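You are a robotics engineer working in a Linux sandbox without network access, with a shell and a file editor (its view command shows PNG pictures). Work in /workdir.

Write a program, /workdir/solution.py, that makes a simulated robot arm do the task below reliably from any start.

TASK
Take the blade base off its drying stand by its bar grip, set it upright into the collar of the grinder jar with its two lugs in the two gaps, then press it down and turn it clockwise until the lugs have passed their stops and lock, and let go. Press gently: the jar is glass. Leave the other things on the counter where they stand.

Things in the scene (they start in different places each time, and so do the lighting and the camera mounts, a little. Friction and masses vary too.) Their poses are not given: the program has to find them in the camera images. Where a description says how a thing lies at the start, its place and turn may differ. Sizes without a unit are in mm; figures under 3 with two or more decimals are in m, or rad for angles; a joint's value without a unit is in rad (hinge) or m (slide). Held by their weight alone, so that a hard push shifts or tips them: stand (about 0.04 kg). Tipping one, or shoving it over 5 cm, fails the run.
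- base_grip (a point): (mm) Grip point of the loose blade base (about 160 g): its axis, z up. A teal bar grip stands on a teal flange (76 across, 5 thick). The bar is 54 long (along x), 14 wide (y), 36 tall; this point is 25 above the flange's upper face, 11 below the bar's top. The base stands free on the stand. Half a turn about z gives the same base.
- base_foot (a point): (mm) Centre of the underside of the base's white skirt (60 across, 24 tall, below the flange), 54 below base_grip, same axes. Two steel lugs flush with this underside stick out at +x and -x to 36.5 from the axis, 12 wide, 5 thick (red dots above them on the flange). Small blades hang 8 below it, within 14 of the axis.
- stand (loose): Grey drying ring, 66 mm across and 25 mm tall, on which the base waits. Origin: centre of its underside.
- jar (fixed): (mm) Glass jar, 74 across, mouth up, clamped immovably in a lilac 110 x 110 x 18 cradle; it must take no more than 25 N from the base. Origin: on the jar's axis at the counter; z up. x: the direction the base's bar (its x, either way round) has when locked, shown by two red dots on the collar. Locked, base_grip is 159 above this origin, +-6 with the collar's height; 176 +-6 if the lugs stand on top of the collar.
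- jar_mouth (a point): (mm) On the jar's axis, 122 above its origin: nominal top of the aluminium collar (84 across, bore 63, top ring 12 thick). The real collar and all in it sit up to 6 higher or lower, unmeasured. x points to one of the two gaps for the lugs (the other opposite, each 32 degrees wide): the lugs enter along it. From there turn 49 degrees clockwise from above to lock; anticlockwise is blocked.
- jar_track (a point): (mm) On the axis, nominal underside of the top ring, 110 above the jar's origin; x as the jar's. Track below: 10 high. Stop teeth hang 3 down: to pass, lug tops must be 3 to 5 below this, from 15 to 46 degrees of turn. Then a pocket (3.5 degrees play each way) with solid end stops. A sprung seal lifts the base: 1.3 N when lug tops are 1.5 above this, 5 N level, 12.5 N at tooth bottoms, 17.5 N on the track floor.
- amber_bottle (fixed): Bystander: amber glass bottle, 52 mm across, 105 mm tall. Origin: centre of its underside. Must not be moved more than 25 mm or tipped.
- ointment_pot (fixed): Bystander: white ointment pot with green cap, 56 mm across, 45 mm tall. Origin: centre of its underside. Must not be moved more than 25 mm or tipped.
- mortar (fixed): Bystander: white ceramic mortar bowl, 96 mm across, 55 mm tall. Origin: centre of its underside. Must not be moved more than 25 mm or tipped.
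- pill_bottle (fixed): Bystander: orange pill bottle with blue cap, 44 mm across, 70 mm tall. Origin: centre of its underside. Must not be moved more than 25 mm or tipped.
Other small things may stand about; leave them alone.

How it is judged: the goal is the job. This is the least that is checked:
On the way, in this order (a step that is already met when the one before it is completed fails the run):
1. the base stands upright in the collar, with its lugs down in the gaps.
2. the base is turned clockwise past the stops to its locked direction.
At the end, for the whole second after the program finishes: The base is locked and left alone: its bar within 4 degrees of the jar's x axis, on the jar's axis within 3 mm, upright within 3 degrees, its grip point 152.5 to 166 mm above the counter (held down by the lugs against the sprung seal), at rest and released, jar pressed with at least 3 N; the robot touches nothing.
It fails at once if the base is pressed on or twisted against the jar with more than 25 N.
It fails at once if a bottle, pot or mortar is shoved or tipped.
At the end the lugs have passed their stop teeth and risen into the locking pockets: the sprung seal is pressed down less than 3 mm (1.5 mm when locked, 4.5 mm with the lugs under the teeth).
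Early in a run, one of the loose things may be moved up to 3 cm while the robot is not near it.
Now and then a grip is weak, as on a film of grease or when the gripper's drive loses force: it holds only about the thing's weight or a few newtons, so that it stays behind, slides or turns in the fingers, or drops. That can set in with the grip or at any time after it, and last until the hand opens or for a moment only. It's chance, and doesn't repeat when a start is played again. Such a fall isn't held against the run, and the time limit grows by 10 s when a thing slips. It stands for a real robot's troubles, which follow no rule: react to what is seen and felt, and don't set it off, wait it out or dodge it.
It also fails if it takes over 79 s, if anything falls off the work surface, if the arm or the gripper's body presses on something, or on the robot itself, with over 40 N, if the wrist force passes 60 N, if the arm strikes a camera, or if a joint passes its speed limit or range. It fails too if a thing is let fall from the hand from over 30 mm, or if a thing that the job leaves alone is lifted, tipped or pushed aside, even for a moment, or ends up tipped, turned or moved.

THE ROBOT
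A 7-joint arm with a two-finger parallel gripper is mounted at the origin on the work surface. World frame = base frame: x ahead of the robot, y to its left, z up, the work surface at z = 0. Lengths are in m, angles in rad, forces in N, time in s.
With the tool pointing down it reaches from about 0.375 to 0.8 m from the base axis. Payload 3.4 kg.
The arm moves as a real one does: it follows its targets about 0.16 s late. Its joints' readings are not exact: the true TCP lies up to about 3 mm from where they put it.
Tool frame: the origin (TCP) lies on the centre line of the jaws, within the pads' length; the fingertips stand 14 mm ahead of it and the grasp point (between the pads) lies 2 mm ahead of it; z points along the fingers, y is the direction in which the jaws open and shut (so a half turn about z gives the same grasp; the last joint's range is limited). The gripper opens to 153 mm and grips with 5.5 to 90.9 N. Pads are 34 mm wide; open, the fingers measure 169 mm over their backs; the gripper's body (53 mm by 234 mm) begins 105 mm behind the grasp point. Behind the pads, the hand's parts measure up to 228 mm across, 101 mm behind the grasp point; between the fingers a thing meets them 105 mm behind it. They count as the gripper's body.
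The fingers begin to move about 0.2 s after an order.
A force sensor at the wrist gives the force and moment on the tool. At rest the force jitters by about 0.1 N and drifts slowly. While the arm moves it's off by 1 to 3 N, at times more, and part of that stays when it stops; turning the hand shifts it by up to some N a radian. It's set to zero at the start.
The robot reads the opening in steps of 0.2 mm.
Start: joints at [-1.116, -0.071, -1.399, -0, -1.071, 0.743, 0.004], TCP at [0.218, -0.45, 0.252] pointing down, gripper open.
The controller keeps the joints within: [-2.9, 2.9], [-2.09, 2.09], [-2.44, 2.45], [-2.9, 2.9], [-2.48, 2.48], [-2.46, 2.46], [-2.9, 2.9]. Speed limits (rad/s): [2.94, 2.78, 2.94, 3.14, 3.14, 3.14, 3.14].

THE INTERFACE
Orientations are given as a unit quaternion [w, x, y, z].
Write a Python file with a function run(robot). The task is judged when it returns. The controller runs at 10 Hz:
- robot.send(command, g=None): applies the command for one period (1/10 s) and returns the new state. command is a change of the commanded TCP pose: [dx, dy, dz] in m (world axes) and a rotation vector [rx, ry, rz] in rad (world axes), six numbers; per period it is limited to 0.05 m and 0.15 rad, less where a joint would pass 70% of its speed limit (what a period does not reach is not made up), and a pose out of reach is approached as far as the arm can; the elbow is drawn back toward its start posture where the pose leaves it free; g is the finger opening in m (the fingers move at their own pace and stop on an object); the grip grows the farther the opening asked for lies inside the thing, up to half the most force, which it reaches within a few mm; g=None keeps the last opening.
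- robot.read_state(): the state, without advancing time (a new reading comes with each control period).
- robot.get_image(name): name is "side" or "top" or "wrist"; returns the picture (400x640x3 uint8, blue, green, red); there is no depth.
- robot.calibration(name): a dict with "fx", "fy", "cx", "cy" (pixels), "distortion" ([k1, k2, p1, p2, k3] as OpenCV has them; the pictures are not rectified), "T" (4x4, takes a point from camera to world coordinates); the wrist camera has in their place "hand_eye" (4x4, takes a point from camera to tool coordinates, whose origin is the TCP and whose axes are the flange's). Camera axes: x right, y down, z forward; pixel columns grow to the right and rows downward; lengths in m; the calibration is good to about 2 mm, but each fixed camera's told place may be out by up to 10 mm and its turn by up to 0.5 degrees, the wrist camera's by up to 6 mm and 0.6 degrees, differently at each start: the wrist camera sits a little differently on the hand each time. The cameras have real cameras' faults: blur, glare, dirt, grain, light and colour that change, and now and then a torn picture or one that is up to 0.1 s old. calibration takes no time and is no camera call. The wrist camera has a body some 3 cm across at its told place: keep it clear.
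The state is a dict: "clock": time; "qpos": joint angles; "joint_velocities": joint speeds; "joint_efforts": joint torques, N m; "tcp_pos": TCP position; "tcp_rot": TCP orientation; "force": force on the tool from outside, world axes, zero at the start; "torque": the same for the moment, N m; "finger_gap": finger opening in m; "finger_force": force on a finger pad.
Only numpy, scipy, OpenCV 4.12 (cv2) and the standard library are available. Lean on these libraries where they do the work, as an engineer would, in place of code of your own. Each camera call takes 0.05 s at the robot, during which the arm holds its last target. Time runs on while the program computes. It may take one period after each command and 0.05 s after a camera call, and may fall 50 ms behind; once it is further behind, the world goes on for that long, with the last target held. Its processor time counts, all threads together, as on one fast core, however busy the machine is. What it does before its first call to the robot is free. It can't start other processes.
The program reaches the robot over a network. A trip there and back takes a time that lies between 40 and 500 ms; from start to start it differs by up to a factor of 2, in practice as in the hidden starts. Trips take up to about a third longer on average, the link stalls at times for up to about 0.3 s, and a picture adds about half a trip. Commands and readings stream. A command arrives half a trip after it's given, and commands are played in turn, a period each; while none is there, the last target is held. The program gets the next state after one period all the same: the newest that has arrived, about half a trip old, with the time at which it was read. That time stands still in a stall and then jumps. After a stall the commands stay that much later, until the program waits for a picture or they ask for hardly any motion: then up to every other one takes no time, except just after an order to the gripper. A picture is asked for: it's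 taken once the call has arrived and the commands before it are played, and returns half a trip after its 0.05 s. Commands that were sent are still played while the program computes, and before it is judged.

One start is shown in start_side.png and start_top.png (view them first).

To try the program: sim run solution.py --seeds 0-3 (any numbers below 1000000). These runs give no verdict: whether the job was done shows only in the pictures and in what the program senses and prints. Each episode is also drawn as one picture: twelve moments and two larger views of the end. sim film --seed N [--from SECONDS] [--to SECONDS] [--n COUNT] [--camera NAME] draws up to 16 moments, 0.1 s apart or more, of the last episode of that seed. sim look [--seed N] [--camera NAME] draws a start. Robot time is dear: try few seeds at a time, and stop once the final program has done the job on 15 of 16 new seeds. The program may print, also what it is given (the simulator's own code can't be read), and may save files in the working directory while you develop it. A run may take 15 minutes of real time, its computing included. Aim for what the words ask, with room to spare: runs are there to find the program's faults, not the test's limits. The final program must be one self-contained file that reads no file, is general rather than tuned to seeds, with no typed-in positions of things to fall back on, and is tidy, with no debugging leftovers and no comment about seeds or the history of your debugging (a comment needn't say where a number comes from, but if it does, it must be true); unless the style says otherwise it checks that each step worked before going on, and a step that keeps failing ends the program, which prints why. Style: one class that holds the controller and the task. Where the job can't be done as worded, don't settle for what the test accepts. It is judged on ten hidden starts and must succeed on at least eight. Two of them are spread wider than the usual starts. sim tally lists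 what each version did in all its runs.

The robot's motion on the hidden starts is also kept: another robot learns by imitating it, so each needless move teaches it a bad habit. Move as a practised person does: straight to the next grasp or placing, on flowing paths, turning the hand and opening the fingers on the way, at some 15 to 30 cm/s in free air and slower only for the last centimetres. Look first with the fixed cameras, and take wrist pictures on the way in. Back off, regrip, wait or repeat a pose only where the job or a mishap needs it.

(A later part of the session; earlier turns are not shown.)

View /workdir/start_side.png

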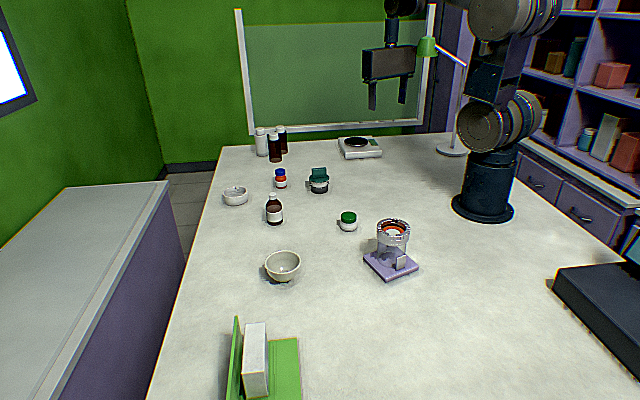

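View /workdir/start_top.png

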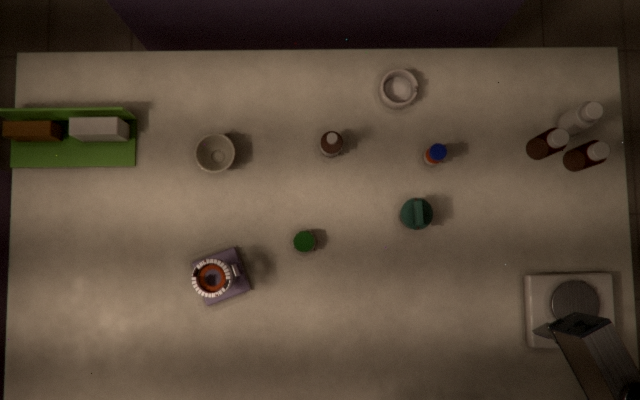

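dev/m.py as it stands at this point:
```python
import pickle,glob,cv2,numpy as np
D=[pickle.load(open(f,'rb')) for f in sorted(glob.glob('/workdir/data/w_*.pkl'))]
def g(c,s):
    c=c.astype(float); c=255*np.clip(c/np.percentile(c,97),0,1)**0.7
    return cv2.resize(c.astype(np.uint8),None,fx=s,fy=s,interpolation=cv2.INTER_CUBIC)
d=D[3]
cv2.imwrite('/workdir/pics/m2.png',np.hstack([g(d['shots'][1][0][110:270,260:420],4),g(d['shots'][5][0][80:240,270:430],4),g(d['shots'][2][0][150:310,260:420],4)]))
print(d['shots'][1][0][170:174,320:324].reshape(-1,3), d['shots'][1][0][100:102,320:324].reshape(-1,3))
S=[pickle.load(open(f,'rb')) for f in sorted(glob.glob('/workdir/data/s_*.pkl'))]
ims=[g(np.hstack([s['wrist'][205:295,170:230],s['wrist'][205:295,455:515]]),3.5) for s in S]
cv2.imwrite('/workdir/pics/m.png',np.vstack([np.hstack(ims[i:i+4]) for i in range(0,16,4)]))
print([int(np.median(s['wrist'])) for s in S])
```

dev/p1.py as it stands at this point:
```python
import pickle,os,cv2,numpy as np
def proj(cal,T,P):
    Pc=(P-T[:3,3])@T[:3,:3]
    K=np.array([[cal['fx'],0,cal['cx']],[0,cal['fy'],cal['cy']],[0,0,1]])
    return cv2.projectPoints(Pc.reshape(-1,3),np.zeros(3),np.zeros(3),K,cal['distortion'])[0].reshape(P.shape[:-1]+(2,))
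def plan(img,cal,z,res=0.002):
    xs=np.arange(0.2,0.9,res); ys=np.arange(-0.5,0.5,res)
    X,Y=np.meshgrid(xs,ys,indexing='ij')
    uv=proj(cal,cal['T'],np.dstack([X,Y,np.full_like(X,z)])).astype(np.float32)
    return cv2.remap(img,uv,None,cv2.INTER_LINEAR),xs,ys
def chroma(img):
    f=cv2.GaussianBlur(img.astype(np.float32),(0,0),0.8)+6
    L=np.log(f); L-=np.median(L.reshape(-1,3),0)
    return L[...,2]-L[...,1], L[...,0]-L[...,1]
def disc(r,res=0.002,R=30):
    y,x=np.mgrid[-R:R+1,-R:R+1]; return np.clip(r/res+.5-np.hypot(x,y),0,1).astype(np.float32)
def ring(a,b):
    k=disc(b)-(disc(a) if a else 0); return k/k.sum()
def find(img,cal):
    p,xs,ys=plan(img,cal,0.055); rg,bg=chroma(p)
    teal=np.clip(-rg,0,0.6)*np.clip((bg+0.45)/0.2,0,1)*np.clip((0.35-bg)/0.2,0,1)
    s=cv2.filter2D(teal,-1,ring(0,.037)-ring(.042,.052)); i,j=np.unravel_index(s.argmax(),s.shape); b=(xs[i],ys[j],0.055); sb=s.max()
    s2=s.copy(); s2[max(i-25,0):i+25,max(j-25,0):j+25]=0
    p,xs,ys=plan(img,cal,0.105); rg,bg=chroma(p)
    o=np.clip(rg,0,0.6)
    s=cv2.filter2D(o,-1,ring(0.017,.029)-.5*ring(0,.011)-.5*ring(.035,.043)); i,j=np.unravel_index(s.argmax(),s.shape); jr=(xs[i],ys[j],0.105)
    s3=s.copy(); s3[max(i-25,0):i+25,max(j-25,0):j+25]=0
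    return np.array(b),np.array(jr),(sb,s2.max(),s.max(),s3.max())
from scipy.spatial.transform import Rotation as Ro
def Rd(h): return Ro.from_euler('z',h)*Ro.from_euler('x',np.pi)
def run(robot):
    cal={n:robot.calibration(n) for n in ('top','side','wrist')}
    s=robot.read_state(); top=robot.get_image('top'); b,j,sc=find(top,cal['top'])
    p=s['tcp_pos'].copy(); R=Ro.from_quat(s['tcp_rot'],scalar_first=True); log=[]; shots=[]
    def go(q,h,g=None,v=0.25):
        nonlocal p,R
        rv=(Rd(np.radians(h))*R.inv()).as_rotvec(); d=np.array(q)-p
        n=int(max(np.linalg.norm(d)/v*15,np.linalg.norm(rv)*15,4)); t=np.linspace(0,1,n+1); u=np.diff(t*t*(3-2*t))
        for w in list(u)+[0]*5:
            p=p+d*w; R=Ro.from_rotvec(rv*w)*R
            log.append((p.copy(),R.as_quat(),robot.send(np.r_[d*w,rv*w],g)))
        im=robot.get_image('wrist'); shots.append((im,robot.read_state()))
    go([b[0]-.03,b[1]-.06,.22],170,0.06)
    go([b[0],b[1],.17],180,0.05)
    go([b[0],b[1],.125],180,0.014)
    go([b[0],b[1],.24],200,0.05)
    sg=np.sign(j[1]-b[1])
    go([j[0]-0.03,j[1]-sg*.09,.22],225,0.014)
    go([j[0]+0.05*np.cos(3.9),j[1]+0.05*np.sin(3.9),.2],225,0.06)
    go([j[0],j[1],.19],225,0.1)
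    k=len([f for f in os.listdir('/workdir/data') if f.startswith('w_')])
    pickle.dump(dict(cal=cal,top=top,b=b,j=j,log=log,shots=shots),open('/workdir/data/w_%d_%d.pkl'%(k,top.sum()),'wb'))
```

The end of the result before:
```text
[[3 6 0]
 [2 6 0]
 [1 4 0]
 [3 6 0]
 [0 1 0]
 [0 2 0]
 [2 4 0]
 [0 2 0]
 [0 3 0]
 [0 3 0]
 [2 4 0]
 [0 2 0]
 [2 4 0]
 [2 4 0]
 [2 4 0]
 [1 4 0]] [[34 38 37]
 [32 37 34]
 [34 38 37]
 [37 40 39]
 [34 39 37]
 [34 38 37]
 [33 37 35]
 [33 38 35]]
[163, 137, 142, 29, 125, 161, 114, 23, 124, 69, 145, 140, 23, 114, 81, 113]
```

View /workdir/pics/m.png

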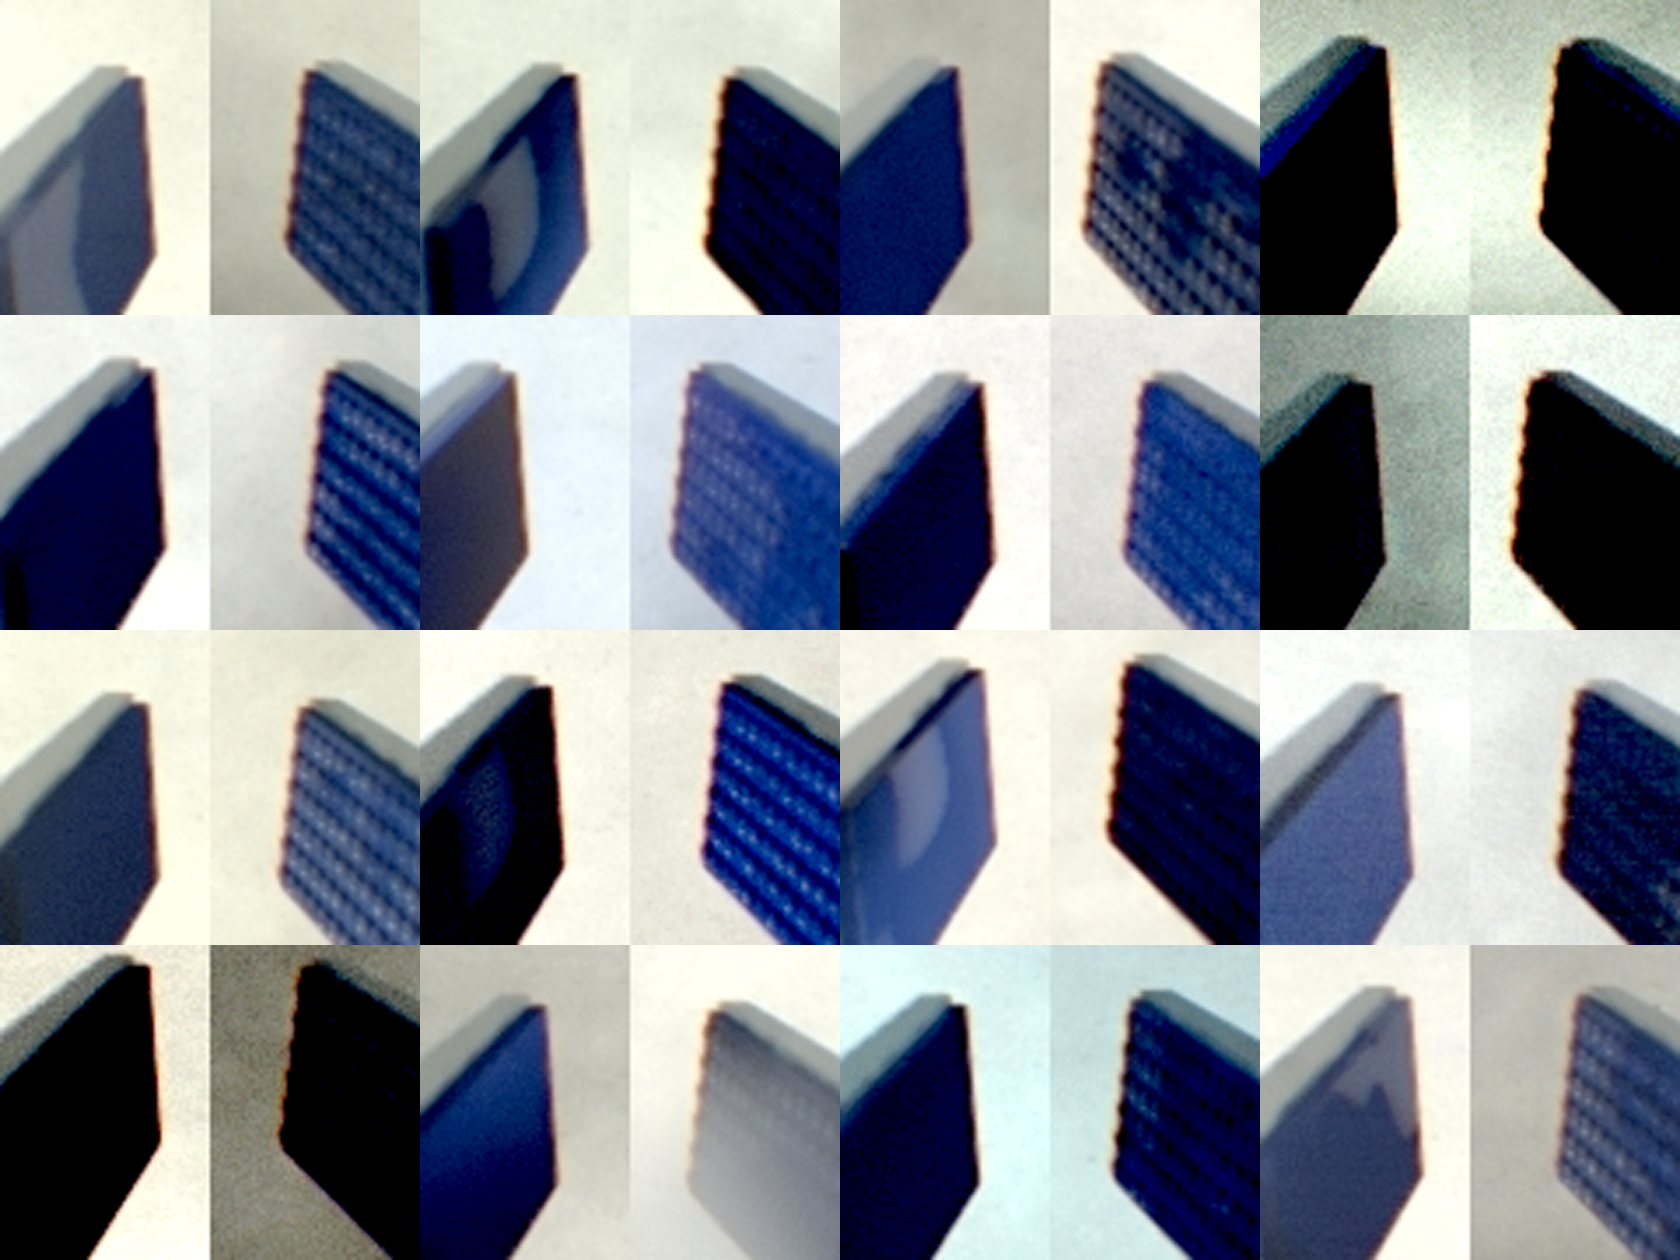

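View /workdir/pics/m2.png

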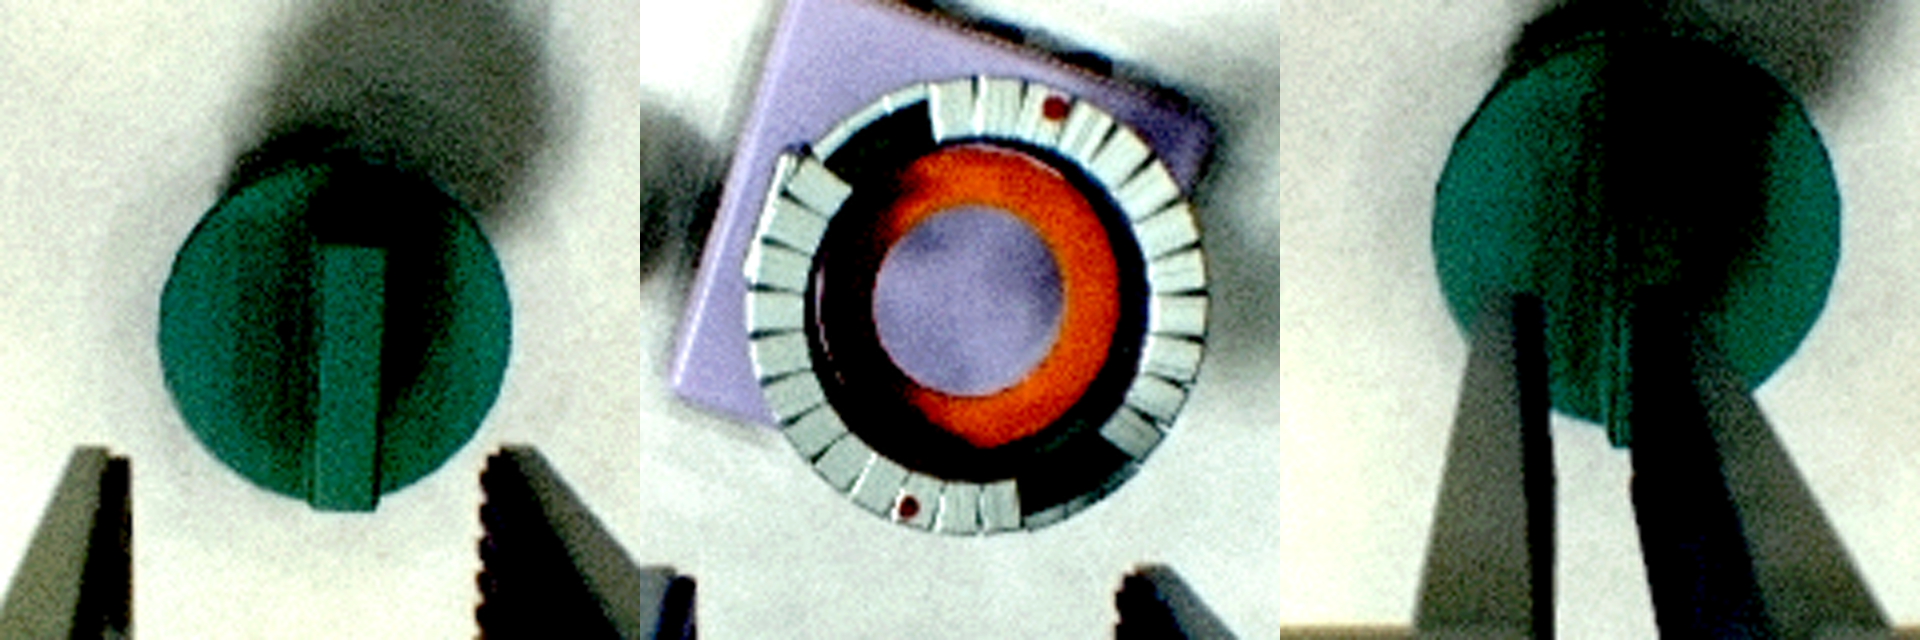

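```bash
cd /workdir; cat > dev/pad.py <<'E'
import pickle,glob,cv2,numpy as np
np.set_printoptions(precision=2,suppress=True,linewidth=200)
S=[pickle.load(open(f,'rb')) for f in sorted(glob.glob('/workdir/data/s_*.pkl'))]
cal=S[0]['cal']['wrist'];H=cal['hand_eye']
def back(u,v,y):
    d=H[:3,:3]@[(u-cal['cx'])/cal['fx'],(v-cal['cy'])/cal['fy'],1]; t=(y-H[1,3])/d[1]; return (H[:3,3]+t*d)*1000
res=[]
for s in S:
    g=cv2.GaussianBlur(s['wrist'].astype(np.float32).sum(2),(0,0),.7)
    gx=cv2.Sobel(g,cv2.CV_32F,1,0)
    row=[]
    for sg,(a,b) in ((1,(175,230)),(-1,(458,512))):
        def edge(v):
            p=sg*gx[v,a:b]; k=np.clip(p.argmax(),1,len(p)-2); return a+k+.5*(p[k-1]-p[k+1])/(p[k-1]-2*p[k]+p[k+1])
        l1=np.polyfit(np.arange(233,258),[edge(v) for v in range(233,258)],1)
        l2=np.polyfit(np.arange(286,312),[edge(v) for v in range(286,312)],1)
        v=(l2[1]-l1[1])/(l1[0]-l2[0]); u=np.polyval(l1,v)
        u0=np.polyval(l1,v-40)
        # top end of the pad
        col=np.array([cv2.getRectSubPix(g,(1,1),(np.polyval(l1,w)-sg*2,w))[0,0] for w in np.arange(v-56,v-36,.25)])
        vt=v-56+.25*np.gradient(col).argmin()
        row.append([u,v,np.polyval(l1,vt),vt,np.polyval(l2,v+30),v+30])
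    res.append(row)
res=np.array(res); print(res.reshape(16,-1))
m=np.median(res,0); m2=res.mean(0)
for mm in (m,m2):
  for k,y in ((0,.0765),(1,-.0765)):
    print([back(*mm[k,i:i+2],y) for i in (0,2,4)])
E
python3 dev/pad.py
```

```text
/workdir/dev/pad.py:14: RuntimeWarning: invalid value encountered in scalar divide
  p=sg*gx[v,a:b]; k=np.clip(p.argmax(),1,len(p)-2); return a+k+.5*(p[k-1]-p[k+1])/(p[k-1]-2*p[k]+p[k+1])
Traceback (most recent call last):
  File "/workdir/dev/pad.py", line 20, in <module>
    col=np.array([cv2.getRectSubPix(g,(1,1),(np.polyval(l1,w)-sg*2,w))[0,0] for w in np.arange(v-56,v-36,.25)])
                                                                                     ~~~~~~~~~^^^^^^^^^^^^^^^
ValueError: arange: cannot compute length
```

```bash
cd /workdir; sed -i 's/((1,(175,230)),(-1,(458,512)))/((1,(175,230)),(-1,(458,530)))/; s/range(286,312)/range(284,302)/; s/arange(286,312)/arange(284,302)/; s/(p\[k-1\]-2\*p\[k\]+p\[k+1\])/(p[k-1]-2*p[k]+p[k+1]-1e-6)/' dev/pad.py; python3 dev/pad.py
```

```text
Traceback (most recent call last):
  File "/workdir/dev/pad.py", line 16, in <module>
    l2=np.polyfit(np.arange(284,302),[edge(v) for v in range(286,312)],1)
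TypeError: expected x and y to have same length
```

```bash
cd /workdir; sed -i 's/range(286,312)/range(284,302)/' dev/pad.py; python3 dev/pad.py
```

```text
[[214.17 277.47 210.57 226.47 197.44 307.47 475.66 275.09 481.51 224.59 504.51 305.09]
 [217.87 275.47 214.51 225.47 200.64 305.47 475.52 276.46 480.97 226.46 502.97 306.46]
 [207.12 273.82 203.38 223.57 188.61 303.82 463.72 272.39 468.55 222.39 490.91 302.39]
 [209.22 270.07 205.77 217.57 191.03 300.07 473.94 270.09 479.96 217.34 503.29 300.09]
 [217.14 271.32 213.65 219.57 199.66 301.32 481.14 273.02 487.15 220.52 512.31 303.02]
 [200.71 272.88 196.75 220.63 180.53 302.88 465.93 272.61 471.11 220.61 493.84 302.61]
 [214.03 274.85 210.52 223.6  196.9  304.85 475.06 274.22 480.8  223.47 503.53 304.22]
 [205.67 275.21 201.67 223.46 187.17 305.21 465.91 273.61 471.31 222.36 492.86 303.61]
 [215.09 275.89 212.04 225.39 197.58 305.89 473.86 276.68 479.76 226.43 500.99 306.68]
 [210.95 272.27 207.46 220.27 192.9  302.27 474.78 271.2  480.29 219.7  504.05 301.2 ]
 [214.36 265.75 210.7  215.25 196.13 295.75 470.66 264.41 475.46 213.41 500.52 294.41]
 [213.42 274.57 209.71 222.32 196.02 304.57 479.02 273.57 484.67 221.32 508.78 303.57]
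 [215.73 260.86 212.4  210.61 197.21 290.86 473.86 262.73 480.06 210.73 504.81 292.73]
 [208.96 273.02 205.67 221.27 189.99 303.02 470.41 274.23 476.83 223.48 497.78 304.23]
 [209.66 272.68 205.65 221.43 190.83 302.68 472.21 271.4  477.09 219.65 500.78 301.4 ]
 [216.27 270.19 212.75 219.69 198.95 300.19 479.04 270.96 484.78 218.46 509.05 300.96]]
[array([21.64, 76.5 , 17.84]), array([-11.09,  76.5 ,  17.74]), array([ 21.75,  76.5 , -17.56])]
[array([ 16.86, -76.5 ,   8.09]), array([-14.57, -76.5 ,   7.72]), array([ 16.45, -76.5 , -26.59])]
[array([19.47, 76.5 , 14.15]), array([-12.39,  76.5 ,  14.2 ]), array([ 19.57,  76.5 , -20.74])]
[array([ 16.86, -76.5 ,   9.12]), array([-14.25, -76.5 ,   9.27]), array([ 16.68, -76.5 , -25.44])]
```

```bash
cd /workdir; python3 - <<'E'
s=open('dev/p1.py').read()
a=s.index('    go([b[0]-.03'); b=s.index('    k=len(')
s=s[:a]+'''    robot.get_image('wrist'); shots.append((robot.get_image('wrist'),robot.read_state()))
    for h,tx,ty,z in ((90,-.06,0,.2),(150,-.03,.07,.21),(225,-.075,0,.205),(225,-.02,-.085,.205),(280,-.02,0,.165),(225,-.06,0,.3),(180,-.01,.085,.205)):
        o=Rd(np.radians(h)).apply([tx,ty,0])
        go([j[0]-o[0],j[1]-o[1],z],h,0.1 if ty==0 else .014,v=.3)
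'''+s[b:].replace("w_","c_")
s=s.replace('[0]*5','[0]*6')
open('dev/p2.py','w').write(s)
E
sim run dev/p2.py --seeds 4-7 | grep seed; cat > dev/m.py <<'E'
import pickle,glob,cv2,numpy as np
D=[pickle.load(open(f,'rb')) for f in sorted(glob.glob('/workdir/data/c_*.pkl'))]
cv2.imwrite('/workdir/pics/m.png',np.vstack([np.hstack([d['shots'][i][0][:330,100:560] for i in (2,3,4,7)]) for d in D]))
E
python3 dev/m.py
```

View /workdir/pics/m.png

```text
seed 4: ran (17.87 s, 0.13 s of it while the program computed)
seed 5: ran (17.86 s, 0.14 s of it while the program computed)
seed 6: ran (18.67 s, 0.12 s of it while the program computed)
seed 7: ran (19.77 s, 0.12 s of it while the program computed)
seed 4 drawn, picture: /workdir/pics/film_24_4.png
seed 5 drawn, picture: /workdir/pics/film_24_5.png
seed 6 drawn, picture: /workdir/pics/film_24_6.png
seed 7 drawn, picture: /workdir/pics/film_24_7.png
```

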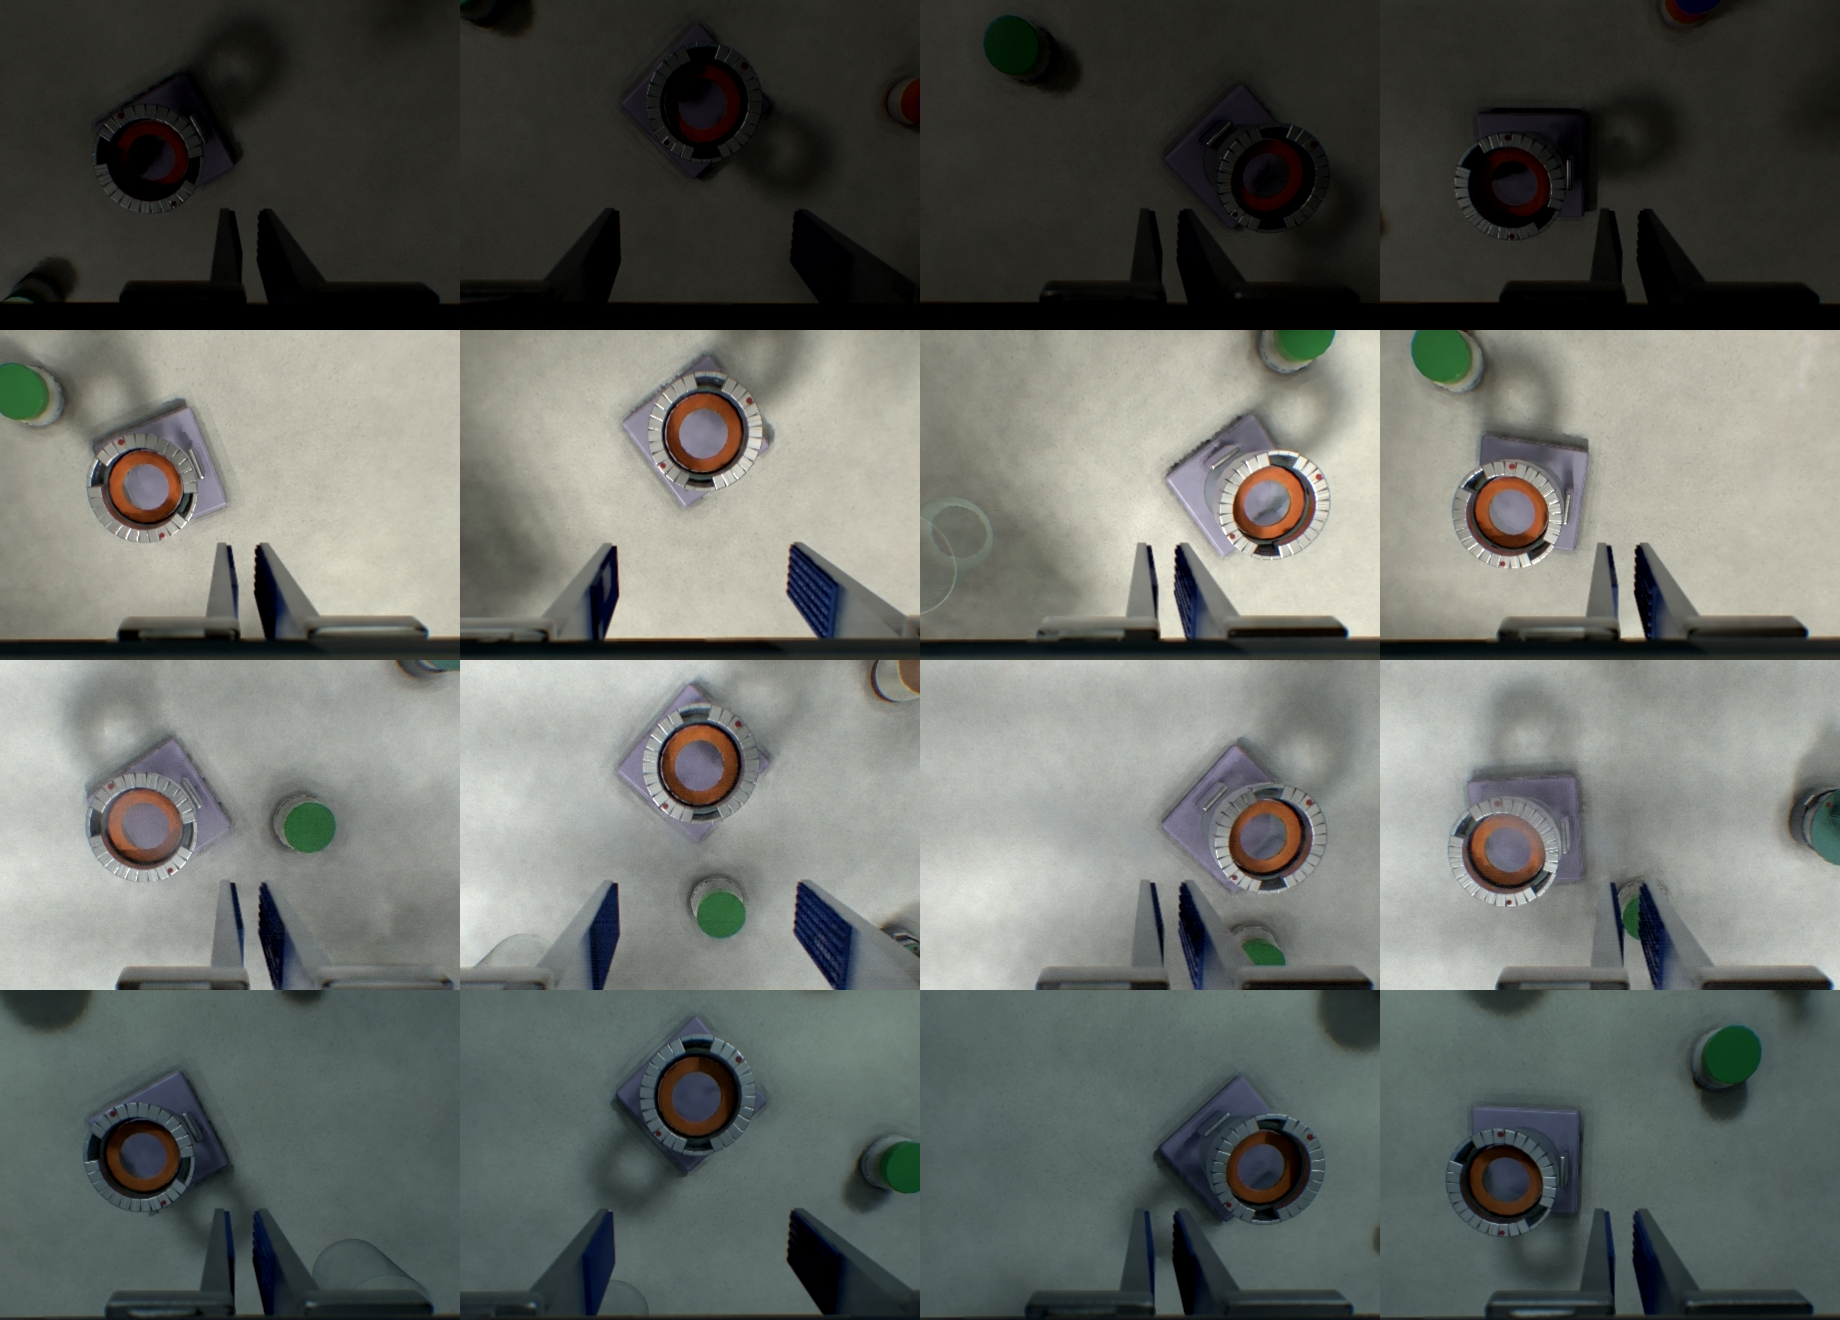

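```bash
cd /workdir; cat > dev/vis.py <<'E'
from types import SimpleNamespace

import cv2
import numpy as np
from scipy.optimize import least_squares
from scipy.spatial.transform import Rotation

MM = 1e-3
DEG = np.pi / 180

# The base, in the frame of its grip point.
FLANGE_RADIUS, FLANGE_TOP, FLANGE_BOTTOM = 38 * MM, -25 * MM, -30 * MM
BAR_HALF_LENGTH, BAR_HALF_WIDTH, BAR_TOP = 27 * MM, 7 * MM, 11 * MM
FOOT = -54 * MM
BLADES = -62 * MM
GRIP_ON_STAND = 79 * MM

# The collar, in the frame of the jar's mouth (x toward a gap).
MOUTH_HEIGHT = 122 * MM
BORE_RADIUS, COLLAR_RADIUS, GAP_HALF_ANGLE = 31.5 * MM, 42 * MM, 16 * DEG
LOCK_TURN = 49 * DEG

# Sizes measured in wrist pictures.
SEAL_HOLE_RADIUS, SEAL_RADIUS, SEAL_TOP = 19 * MM, 29.5 * MM, -15.5 * MM
COLLAR_DOT_CIRCLE, FLANGE_DOT_CIRCLE, DOT_RADIUS = 37 * MM, 32.5 * MM, 2.2 * MM
PAD_HALF_WIDTH, PAD_TIP = 16 * MM, 12.5 * MM

GREY, RED = 0, 1  # picture layers: brightness, and red against blue-green


# ---------------------------------------------------------------- poses

def pose(position=(0, 0, 0), rotvec=(0, 0, 0)):
    matrix = np.eye(4)
    matrix[:3, :3] = cv2.Rodrigues(np.array(rotvec, float))[0]
    matrix[:3, 3] = position
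    return matrix


def upright(position, heading):
    return pose(position, (0, 0, heading))


def heading_of(frame):
    return np.arctan2(frame[1, 0], frame[0, 0])


def transform(frame, points):
    return points @ frame[:3, :3].T + frame[:3, 3]


def nearest_half_turn(angle, reference):
    return reference + (angle - reference + np.pi / 2) % np.pi - np.pi / 2


# ---------------------------------------------------------------- pictures

def make_view(image, calibration, camera):
    """A picture with its camera pose, split into layers that do not depend on the exposure."""
    blue, green, red = cv2.split(cv2.GaussianBlur(image.astype(np.float32), (0, 0), 0.7))
    grey = (blue + green + red) / 3
    level = cv2.blur(grey, (121, 121)) + 3
    layers = np.stack([grey / level, (red - (green + blue) / 2) / level])
    return SimpleNamespace(image=image, layers=layers, camera=camera, calibration=calibration)


def project(view, points):
    c = view.calibration
    local = (points - view.camera[:3, 3]) @ view.camera[:3, :3]
    xy = local[..., :2] / local[..., 2:]
    r2 = (xy ** 2).sum(-1, keepdims=True)
    k1, k2, _, _, k3 = c["distortion"]
    return xy * (1 + r2 * (k1 + r2 * (k2 + r2 * k3))) * (c["fx"], c["fy"]) + (c["cx"], c["cy"])


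def sample(image, pixels):
    return cv2.remap(image, pixels.astype(np.float32), None, cv2.INTER_LINEAR, borderMode=cv2.BORDER_REPLICATE)


# An edge model is an array with one row per edge point: position (3), direction along the edge (3),
# picture layer, and sign: +1 if the layer is higher on the left as the camera sees it, -1 if lower, 0 if either.

def arc(radius, z, angles, layer, sign, centre=(0, 0)):
    c, s, one = np.cos(angles), np.sin(angles), np.ones(len(angles))
    return np.c_[centre[0] + radius * c, centre[1] + radius * s, z * one, -s, c, 0 * one, layer * one, sign * one]


def line(start, end, count, layer, sign):
    along = np.subtract(end, start) / np.linalg.norm(np.subtract(end, start))
    return np.c_[np.linspace(start, end, count), np.tile([*along, layer, sign], (count, 1))]


def circle(count):
    return (np.arange(count) + 0.5) * 2 * np.pi / count


def dot(radius, angle, z):
    return arc(DOT_RADIUS, z, circle(10), RED, 1, (radius * np.cos(angle), radius * np.sin(angle)))


def edge_pixels(view, edges, frame):
    """Where the edge points appear, and the picture direction to their left."""
    pixels = project(view, transform(frame, edges[:, :3]))
    along = project(view, transform(frame, edges[:, :3] + MM * edges[:, 3:6])) - pixels
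    return pixels, along[:, ::-1] * (1, -1) / np.linalg.norm(along, axis=1, keepdims=True)


def edge_slopes(view, edges, pixels, normals, offsets):
    """Slope of each edge point's layer across the edge, at the given offsets; positive if as expected."""
    across = pixels[:, None] + normals[:, None] * offsets[:, None]
    step = 0.5 * normals[:, None]
    slopes = [sample(layer, across + step) - sample(layer, across - step) for layer in view.layers]
    slopes = np.where(edges[:, 6:7] == GREY, *slopes)
    return np.where(edges[:, 7:] == 0, np.abs(slopes), slopes * edges[:, 7:])


def saturate(slope):
    return slope / (np.abs(slope) + 0.05)


def edge_score(view, edges, frame):
    """How well the picture bears out the model at this pose: 0 not at all, toward 1 everywhere."""
    return saturate(edge_slopes(view, edges, *edge_pixels(view, edges, frame), np.zeros(1))).mean()


def slide_search(view, edges, frame, reach):
    """Slides the model over the picture by up to `reach` pixels; returns the best score and that pose."""
    pixels, normals = edge_pixels(view, edges, frame)
    size = (2 * reach + 1,) * 2
    total = 0
    for pixel, normal, (layer, sign) in zip(pixels, normals, edges[:, 6:]):
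        ahead, behind = (cv2.getRectSubPix(view.layers[int(layer)], size, tuple(pixel + side * normal))
                         for side in (1, -1))
        total = total + saturate(sign * (ahead - behind) / 2)
    _, score, _, best = cv2.minMaxLoc(total / len(edges))
    centre = transform(frame, edges[:, :3].mean(0))
    per_metre = (project(view, centre + MM * np.eye(3)[:2]) - project(view, centre)).T / MM
    shift = np.linalg.solve(per_metre, np.subtract(best, reach))
    return score, pose((*shift, 0)) @ frame


def fit_edges(view, edges, frame, spread, windows=(4, 2.5, 1.5)):
    """Refines a pose on the picture's edges. `spread` is how far it may be out, as a shift and a rotation
    vector in its own axes (0: fixed). Returns the pose and the share of edge points that agree with it."""
    spread = np.array(spread, float)
    free = spread > 0

    def placed(x):
        change = np.zeros(6)
        change[free] = x * spread[free]
        return frame @ pose(change[:3], change[3:])

    def misses(x):
        return ((project(view, transform(placed(x), edges[:, :3])) - found) * normals).sum(1)

    x = np.zeros(free.sum())
    for window in windows:
        pixels, normals = edge_pixels(view, edges, placed(x))
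        offsets = np.arange(-window, window + 0.01, 0.125)
        slopes = cv2.GaussianBlur(edge_slopes(view, edges, pixels, normals, offsets), (0, 1), 2.5)
        peak = slopes.argmax(1)
        weight = saturate(slopes.max(1).clip(0)) * (peak > 0) * (peak < len(offsets) - 1)
        found = pixels + normals * offsets[peak, None]
        x = least_squares(lambda x: np.r_[weight * misses(x), 0.3 * x], x, loss="cauchy",
                          f_scale=window / 5, max_nfev=12, ftol=1e-4).x
    return placed(x), np.mean((weight > 0.25) & (np.abs(misses(x)) < 1))


# ---------------------------------------------------------------- edge models

def pad_edges(gap):
    """Outline of the two pads against the counter, in the tool frame."""
    w, tip, y = PAD_HALF_WIDTH, PAD_TIP, gap / 2
    return np.vstack([
        line((2 * MM - w, y, tip), (w - 2 * MM, y, tip), 20, GREY, 1),
        line((w, y, tip - 3 * MM), (w, y, tip - 30 * MM), 14, GREY, 1),
        line((2 * MM - w, -y, tip), (w - 2 * MM, -y, tip), 20, GREY, -1),
        line((w, -y, tip - 3 * MM), (w, -y, tip - 30 * MM), 14, GREY, -1)])


def flange_edges(view, frame):
    """The flange's outline: its lower rim on the side toward the camera, its upper rim beyond."""
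    angles = circle(72)
    eye = transform(np.linalg.inv(frame), view.camera[:3, 3])
    facing = eye[0] * np.cos(angles) + eye[1] * np.sin(angles) > FLANGE_RADIUS
    z = np.where(facing, FLANGE_BOTTOM, FLANGE_TOP)
    return np.vstack([arc(FLANGE_RADIUS, z, angles, GREY, -1), arc(FLANGE_RADIUS, z, angles[:], RED, -1)])


def bar_edges():
    x, y, z = BAR_HALF_LENGTH, BAR_HALF_WIDTH, BAR_TOP
    return np.vstack([line((2 * MM - x, s * y, z), (x - 2 * MM, s * y, z), 18, GREY, 0) for s in (1, -1)]
                     + [line((s * x, 2 * MM - y, z), (s * x, y - 2 * MM, z), 6, GREY, 0) for s in (1, -1)])


def flange_dot(end):
    return dot(FLANGE_DOT_CIRCLE, 0 if end > 0 else np.pi, FLANGE_TOP)


def collar_rings():
    return np.vstack([arc(SEAL_HOLE_RADIUS, SEAL_TOP, circle(36), RED, -1),
                      arc(SEAL_RADIUS, SEAL_TOP, circle(24), RED, 1),
                      arc(BORE_RADIUS, 0, circle(48), GREY, -1)])


def collar_marks():
    """What shows the collar's turn: the sides of the gaps and the red dots."""
    marks = []
    for gap in (0, np.pi):
        marks.append(dot(COLLAR_DOT_CIRCLE, gap - LOCK_TURN, 0))
        for side in (1, -1):
            way = np.array([np.cos(gap + side * GAP_HALF_ANGLE), np.sin(gap + side * GAP_HALF_ANGLE), 0])
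            marks.append(line(way * 32.5 * MM, way * 37.5 * MM, 5, GREY, side))
    return np.vstack(marks)


def collar_edges():
    angles = circle(90)
    solid = angles[np.abs(np.sin(angles)) > np.sin(GAP_HALF_ANGLE + 3 * DEG)]
    return np.vstack([arc(SEAL_HOLE_RADIUS, SEAL_TOP, circle(48), RED, -1),
                      arc(BORE_RADIUS, 0, solid, GREY, -1),
                      arc(COLLAR_RADIUS, 0, solid[::2], GREY, 0),
                      collar_marks()])


def best_turn(view, edges, frame):
    """The pose turned about its own z to where the model fits best."""
    turned = [frame @ upright((0, 0, 0), angle) for angle in np.arange(-90, 90, 2) * DEG]
    return max(turned, key=lambda candidate: edge_score(view, edges, candidate))


def locate_collar(view, guess, reach):
    _, frame = max((slide_search(view, collar_rings(), pose((0, 0, dz)) @ guess, reach)
                    for dz in (-7 * MM, 0, 7 * MM)), key=lambda result: result[0])
    frame, _ = fit_edges(view, collar_rings(), frame, (3 * MM, 3 * MM, 6 * MM, 0, 0, 0), (3, 2))
    frame = best_turn(view, collar_marks(), frame)
    return fit_edges(view, collar_edges(), frame, (3 * MM, 3 * MM, 6 * MM, 0, 0, 3 * DEG), (2.5, 2, 1.5))


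def locate_base(view, guess, reach):
    _, frame = slide_search(view, flange_edges(view, guess), guess, reach)
    frame, agreement = fit_edges(view, flange_edges(view, frame), frame, (3 * MM, 3 * MM, 4 * MM, 0, 0, 0))
    frame = best_turn(view, np.vstack([bar_edges(), flange_dot(1), flange_dot(-1)]), frame)
    edges = np.vstack([flange_edges(view, frame), bar_edges()])
    return fit_edges(view, edges, frame, (3 * MM, 3 * MM, 4 * MM, 0, 0, 3 * DEG), (2, 1.5))[0], agreement


def locate_pads(view, gap):
    _, frame = slide_search(view, pad_edges(gap), np.eye(4), 18)
    return fit_edges(view, pad_edges(gap), frame, (3 * MM, 3 * MM, 4 * MM, 0, 0, 0.4 * DEG))
E
cat > dev/t1.py <<'E'
import pickle,glob,sys,time
sys.path.insert(0,'/workdir/dev')
from vis import *
np.set_printoptions(precision=2,suppress=True,linewidth=200)
def tool(s):
    T=np.eye(4);T[:3,:3]=Rotation.from_quat(s['tcp_rot'],scalar_first=True).as_matrix();T[:3,3]=s['tcp_pos'];return T
def crop(v,edges,F,R=70,z=3):
    px,_=edge_pixels(v,edges,F); c=project(v,F[:3,3]).round().astype(int)
    im=cv2.getRectSubPix(v.image,(2*R+1,2*R+1),(float(c[0]),float(c[1]))).astype(float)
    im=(255*np.clip(im/np.percentile(im,97),0,1)**.7).astype(np.uint8); im=cv2.resize(im,None,fx=z,fy=z,interpolation=cv2.INTER_CUBIC)
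    for p in px: cv2.circle(im,tuple((((p-c+R+.5)*z-.5)*16).astype(int).tolist()),14,(0,255,255),-1,cv2.LINE_AA,4)
    return im
if __name__=='__main__':
  for f in sorted(glob.glob('/workdir/data/s_*.pkl')):
    d=pickle.load(open(f,'rb'));c=d['cal']['wrist']
    F,a=locate_pads(make_view(d['wrist'],c,c['hand_eye']),d['s']['finger_gap']); print(F[:3,3]/MM,round(heading_of(F)/DEG,2),round(a,2))
  rows=[]
  for f in sorted(glob.glob('/workdir/data/c_*.pkl')):
    d=pickle.load(open(f,'rb'));c=d['cal']['wrist']
    F,a=locate_pads(make_view(d['shots'][0][0],c,c['hand_eye']),.153); H=np.linalg.inv(F)@c['hand_eye']; print('pads',F[:3,3]/MM,heading_of(F)/DEG,a)
    row=[]
    for k,(im,s) in enumerate(d['shots'][1:]):
        t=time.process_time()
        v=make_view(im,c,tool(s)@H); J,a=locate_collar(v,upright((*d['j'][:2],.122),50*DEG),35)
        print(J[:3,3]/MM,round(heading_of(J)/DEG,1),round(a,2),round(time.process_time()-t,3))
        if k in(1,2,3,4): row.append(crop(v,collar_edges(),J))
    rows.append(np.hstack(row))
  cv2.imwrite('/workdir/pics/m.png',np.vstack(rows))
E
python3 dev/t1.py
```

View /workdir/pics/m.png

```text
[ 4.2  -2.23 -2.23] -0.54 1.0
[ 5.4  -3.63  0.91] 0.25 1.0
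[4.18 3.11 2.33] -0.41 1.0
[-0.49 -0.2  -3.79] -0.09 1.0
[ 0.61 -4.61 -3.64] 0.16 1.0
[ 0.66  4.68 -4.38] -0.15 1.0
[ 3.37 -2.1  -1.57] -0.16 1.0
[ 3.61  3.07 -1.08] -0.4 1.0
[ 5.21 -2.36  0.02] 0.29 1.0
[ 0.71 -0.9  -3.17] -0.27 1.0
[-0.36 -1.05  3.8 ] -0.47 1.0
[ 1.39 -2.68 -4.92] -0.34 1.0
[-3.05 -2.56  2.25] 0.19 1.0
[ 2.59  0.56 -1.93] 0.38 1.0
[ 1.3   0.29 -2.2 ] -0.37 1.0
[ 0.45 -3.75 -2.34] 0.0 1.0
pads [-3.05 -2.56  2.29] 0.18737969471832644 1.0
[ 557.8  -191.54  120.36] 48.7 0.77 0.025
[ 558.11 -192.26  120.1 ] 48.7 0.82 0.024
[ 558.03 -192.26  120.22] 48.7 0.8 0.024
[ 556.59 -191.6   121.63] 48.9 0.76 0.025
[ 557.47 -191.76  121.97] 48.6 0.68 0.026
[ 558.14 -192.27  120.72] 48.7 0.84 0.023
[ 558.55 -192.21  120.44] 48.6 0.83 0.025
pads [-0.37 -1.05  3.81] -0.47166666125629764 1.0
[474.85 -56.95 118.95] 39.9 0.85 0.023
[474.6  -57.56 118.51] 40.2 0.83 0.023
[474.38 -58.98 118.3 ] 39.9 0.84 0.025
[473.56 -58.88 118.91] 39.9 0.83 0.023
[474.71 -58.97 119.11] 40.0 0.75 0.023
[474.13 -58.94 118.2 ] 39.9 0.9 0.024
[474.95 -58.17 120.44] 40.1 0.82 0.023
pads [ 1.41 -2.69 -4.89] -0.3336786264834142 1.0
[513.02 146.77 113.3 ] 51.9 0.9 0.024
[513.15 145.67 115.05] 51.8 0.87 0.023
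[512.74 144.96 112.29] 51.9 0.8 0.024
[511.82 144.87 113.58] 51.9 0.8 0.024
[512.89 144.87 114.22] 52.0 0.8 0.023
[512.5  145.06 110.78] 51.8 0.88 0.024
[513.32 145.69 115.47] 51.9 0.77 0.024
pads [ 1.3   0.29 -2.2 ] -0.37695369924335204 1.0
[459.56 228.46 116.17] 45.9 0.9 0.023
[458.97 227.47 115.93] 45.9 0.85 0.023
[459.12 225.83 116.13] 45.9 0.84 0.022
[458.38 226.11 117.35] 46.3 0.81 0.023
[459.77 225.68 116.86] 46.0 0.76 0.025
[458.94 225.28 114.82] 45.9 0.91 0.023
[459.14 227.02 116.82] 45.8 0.81 0.022
```

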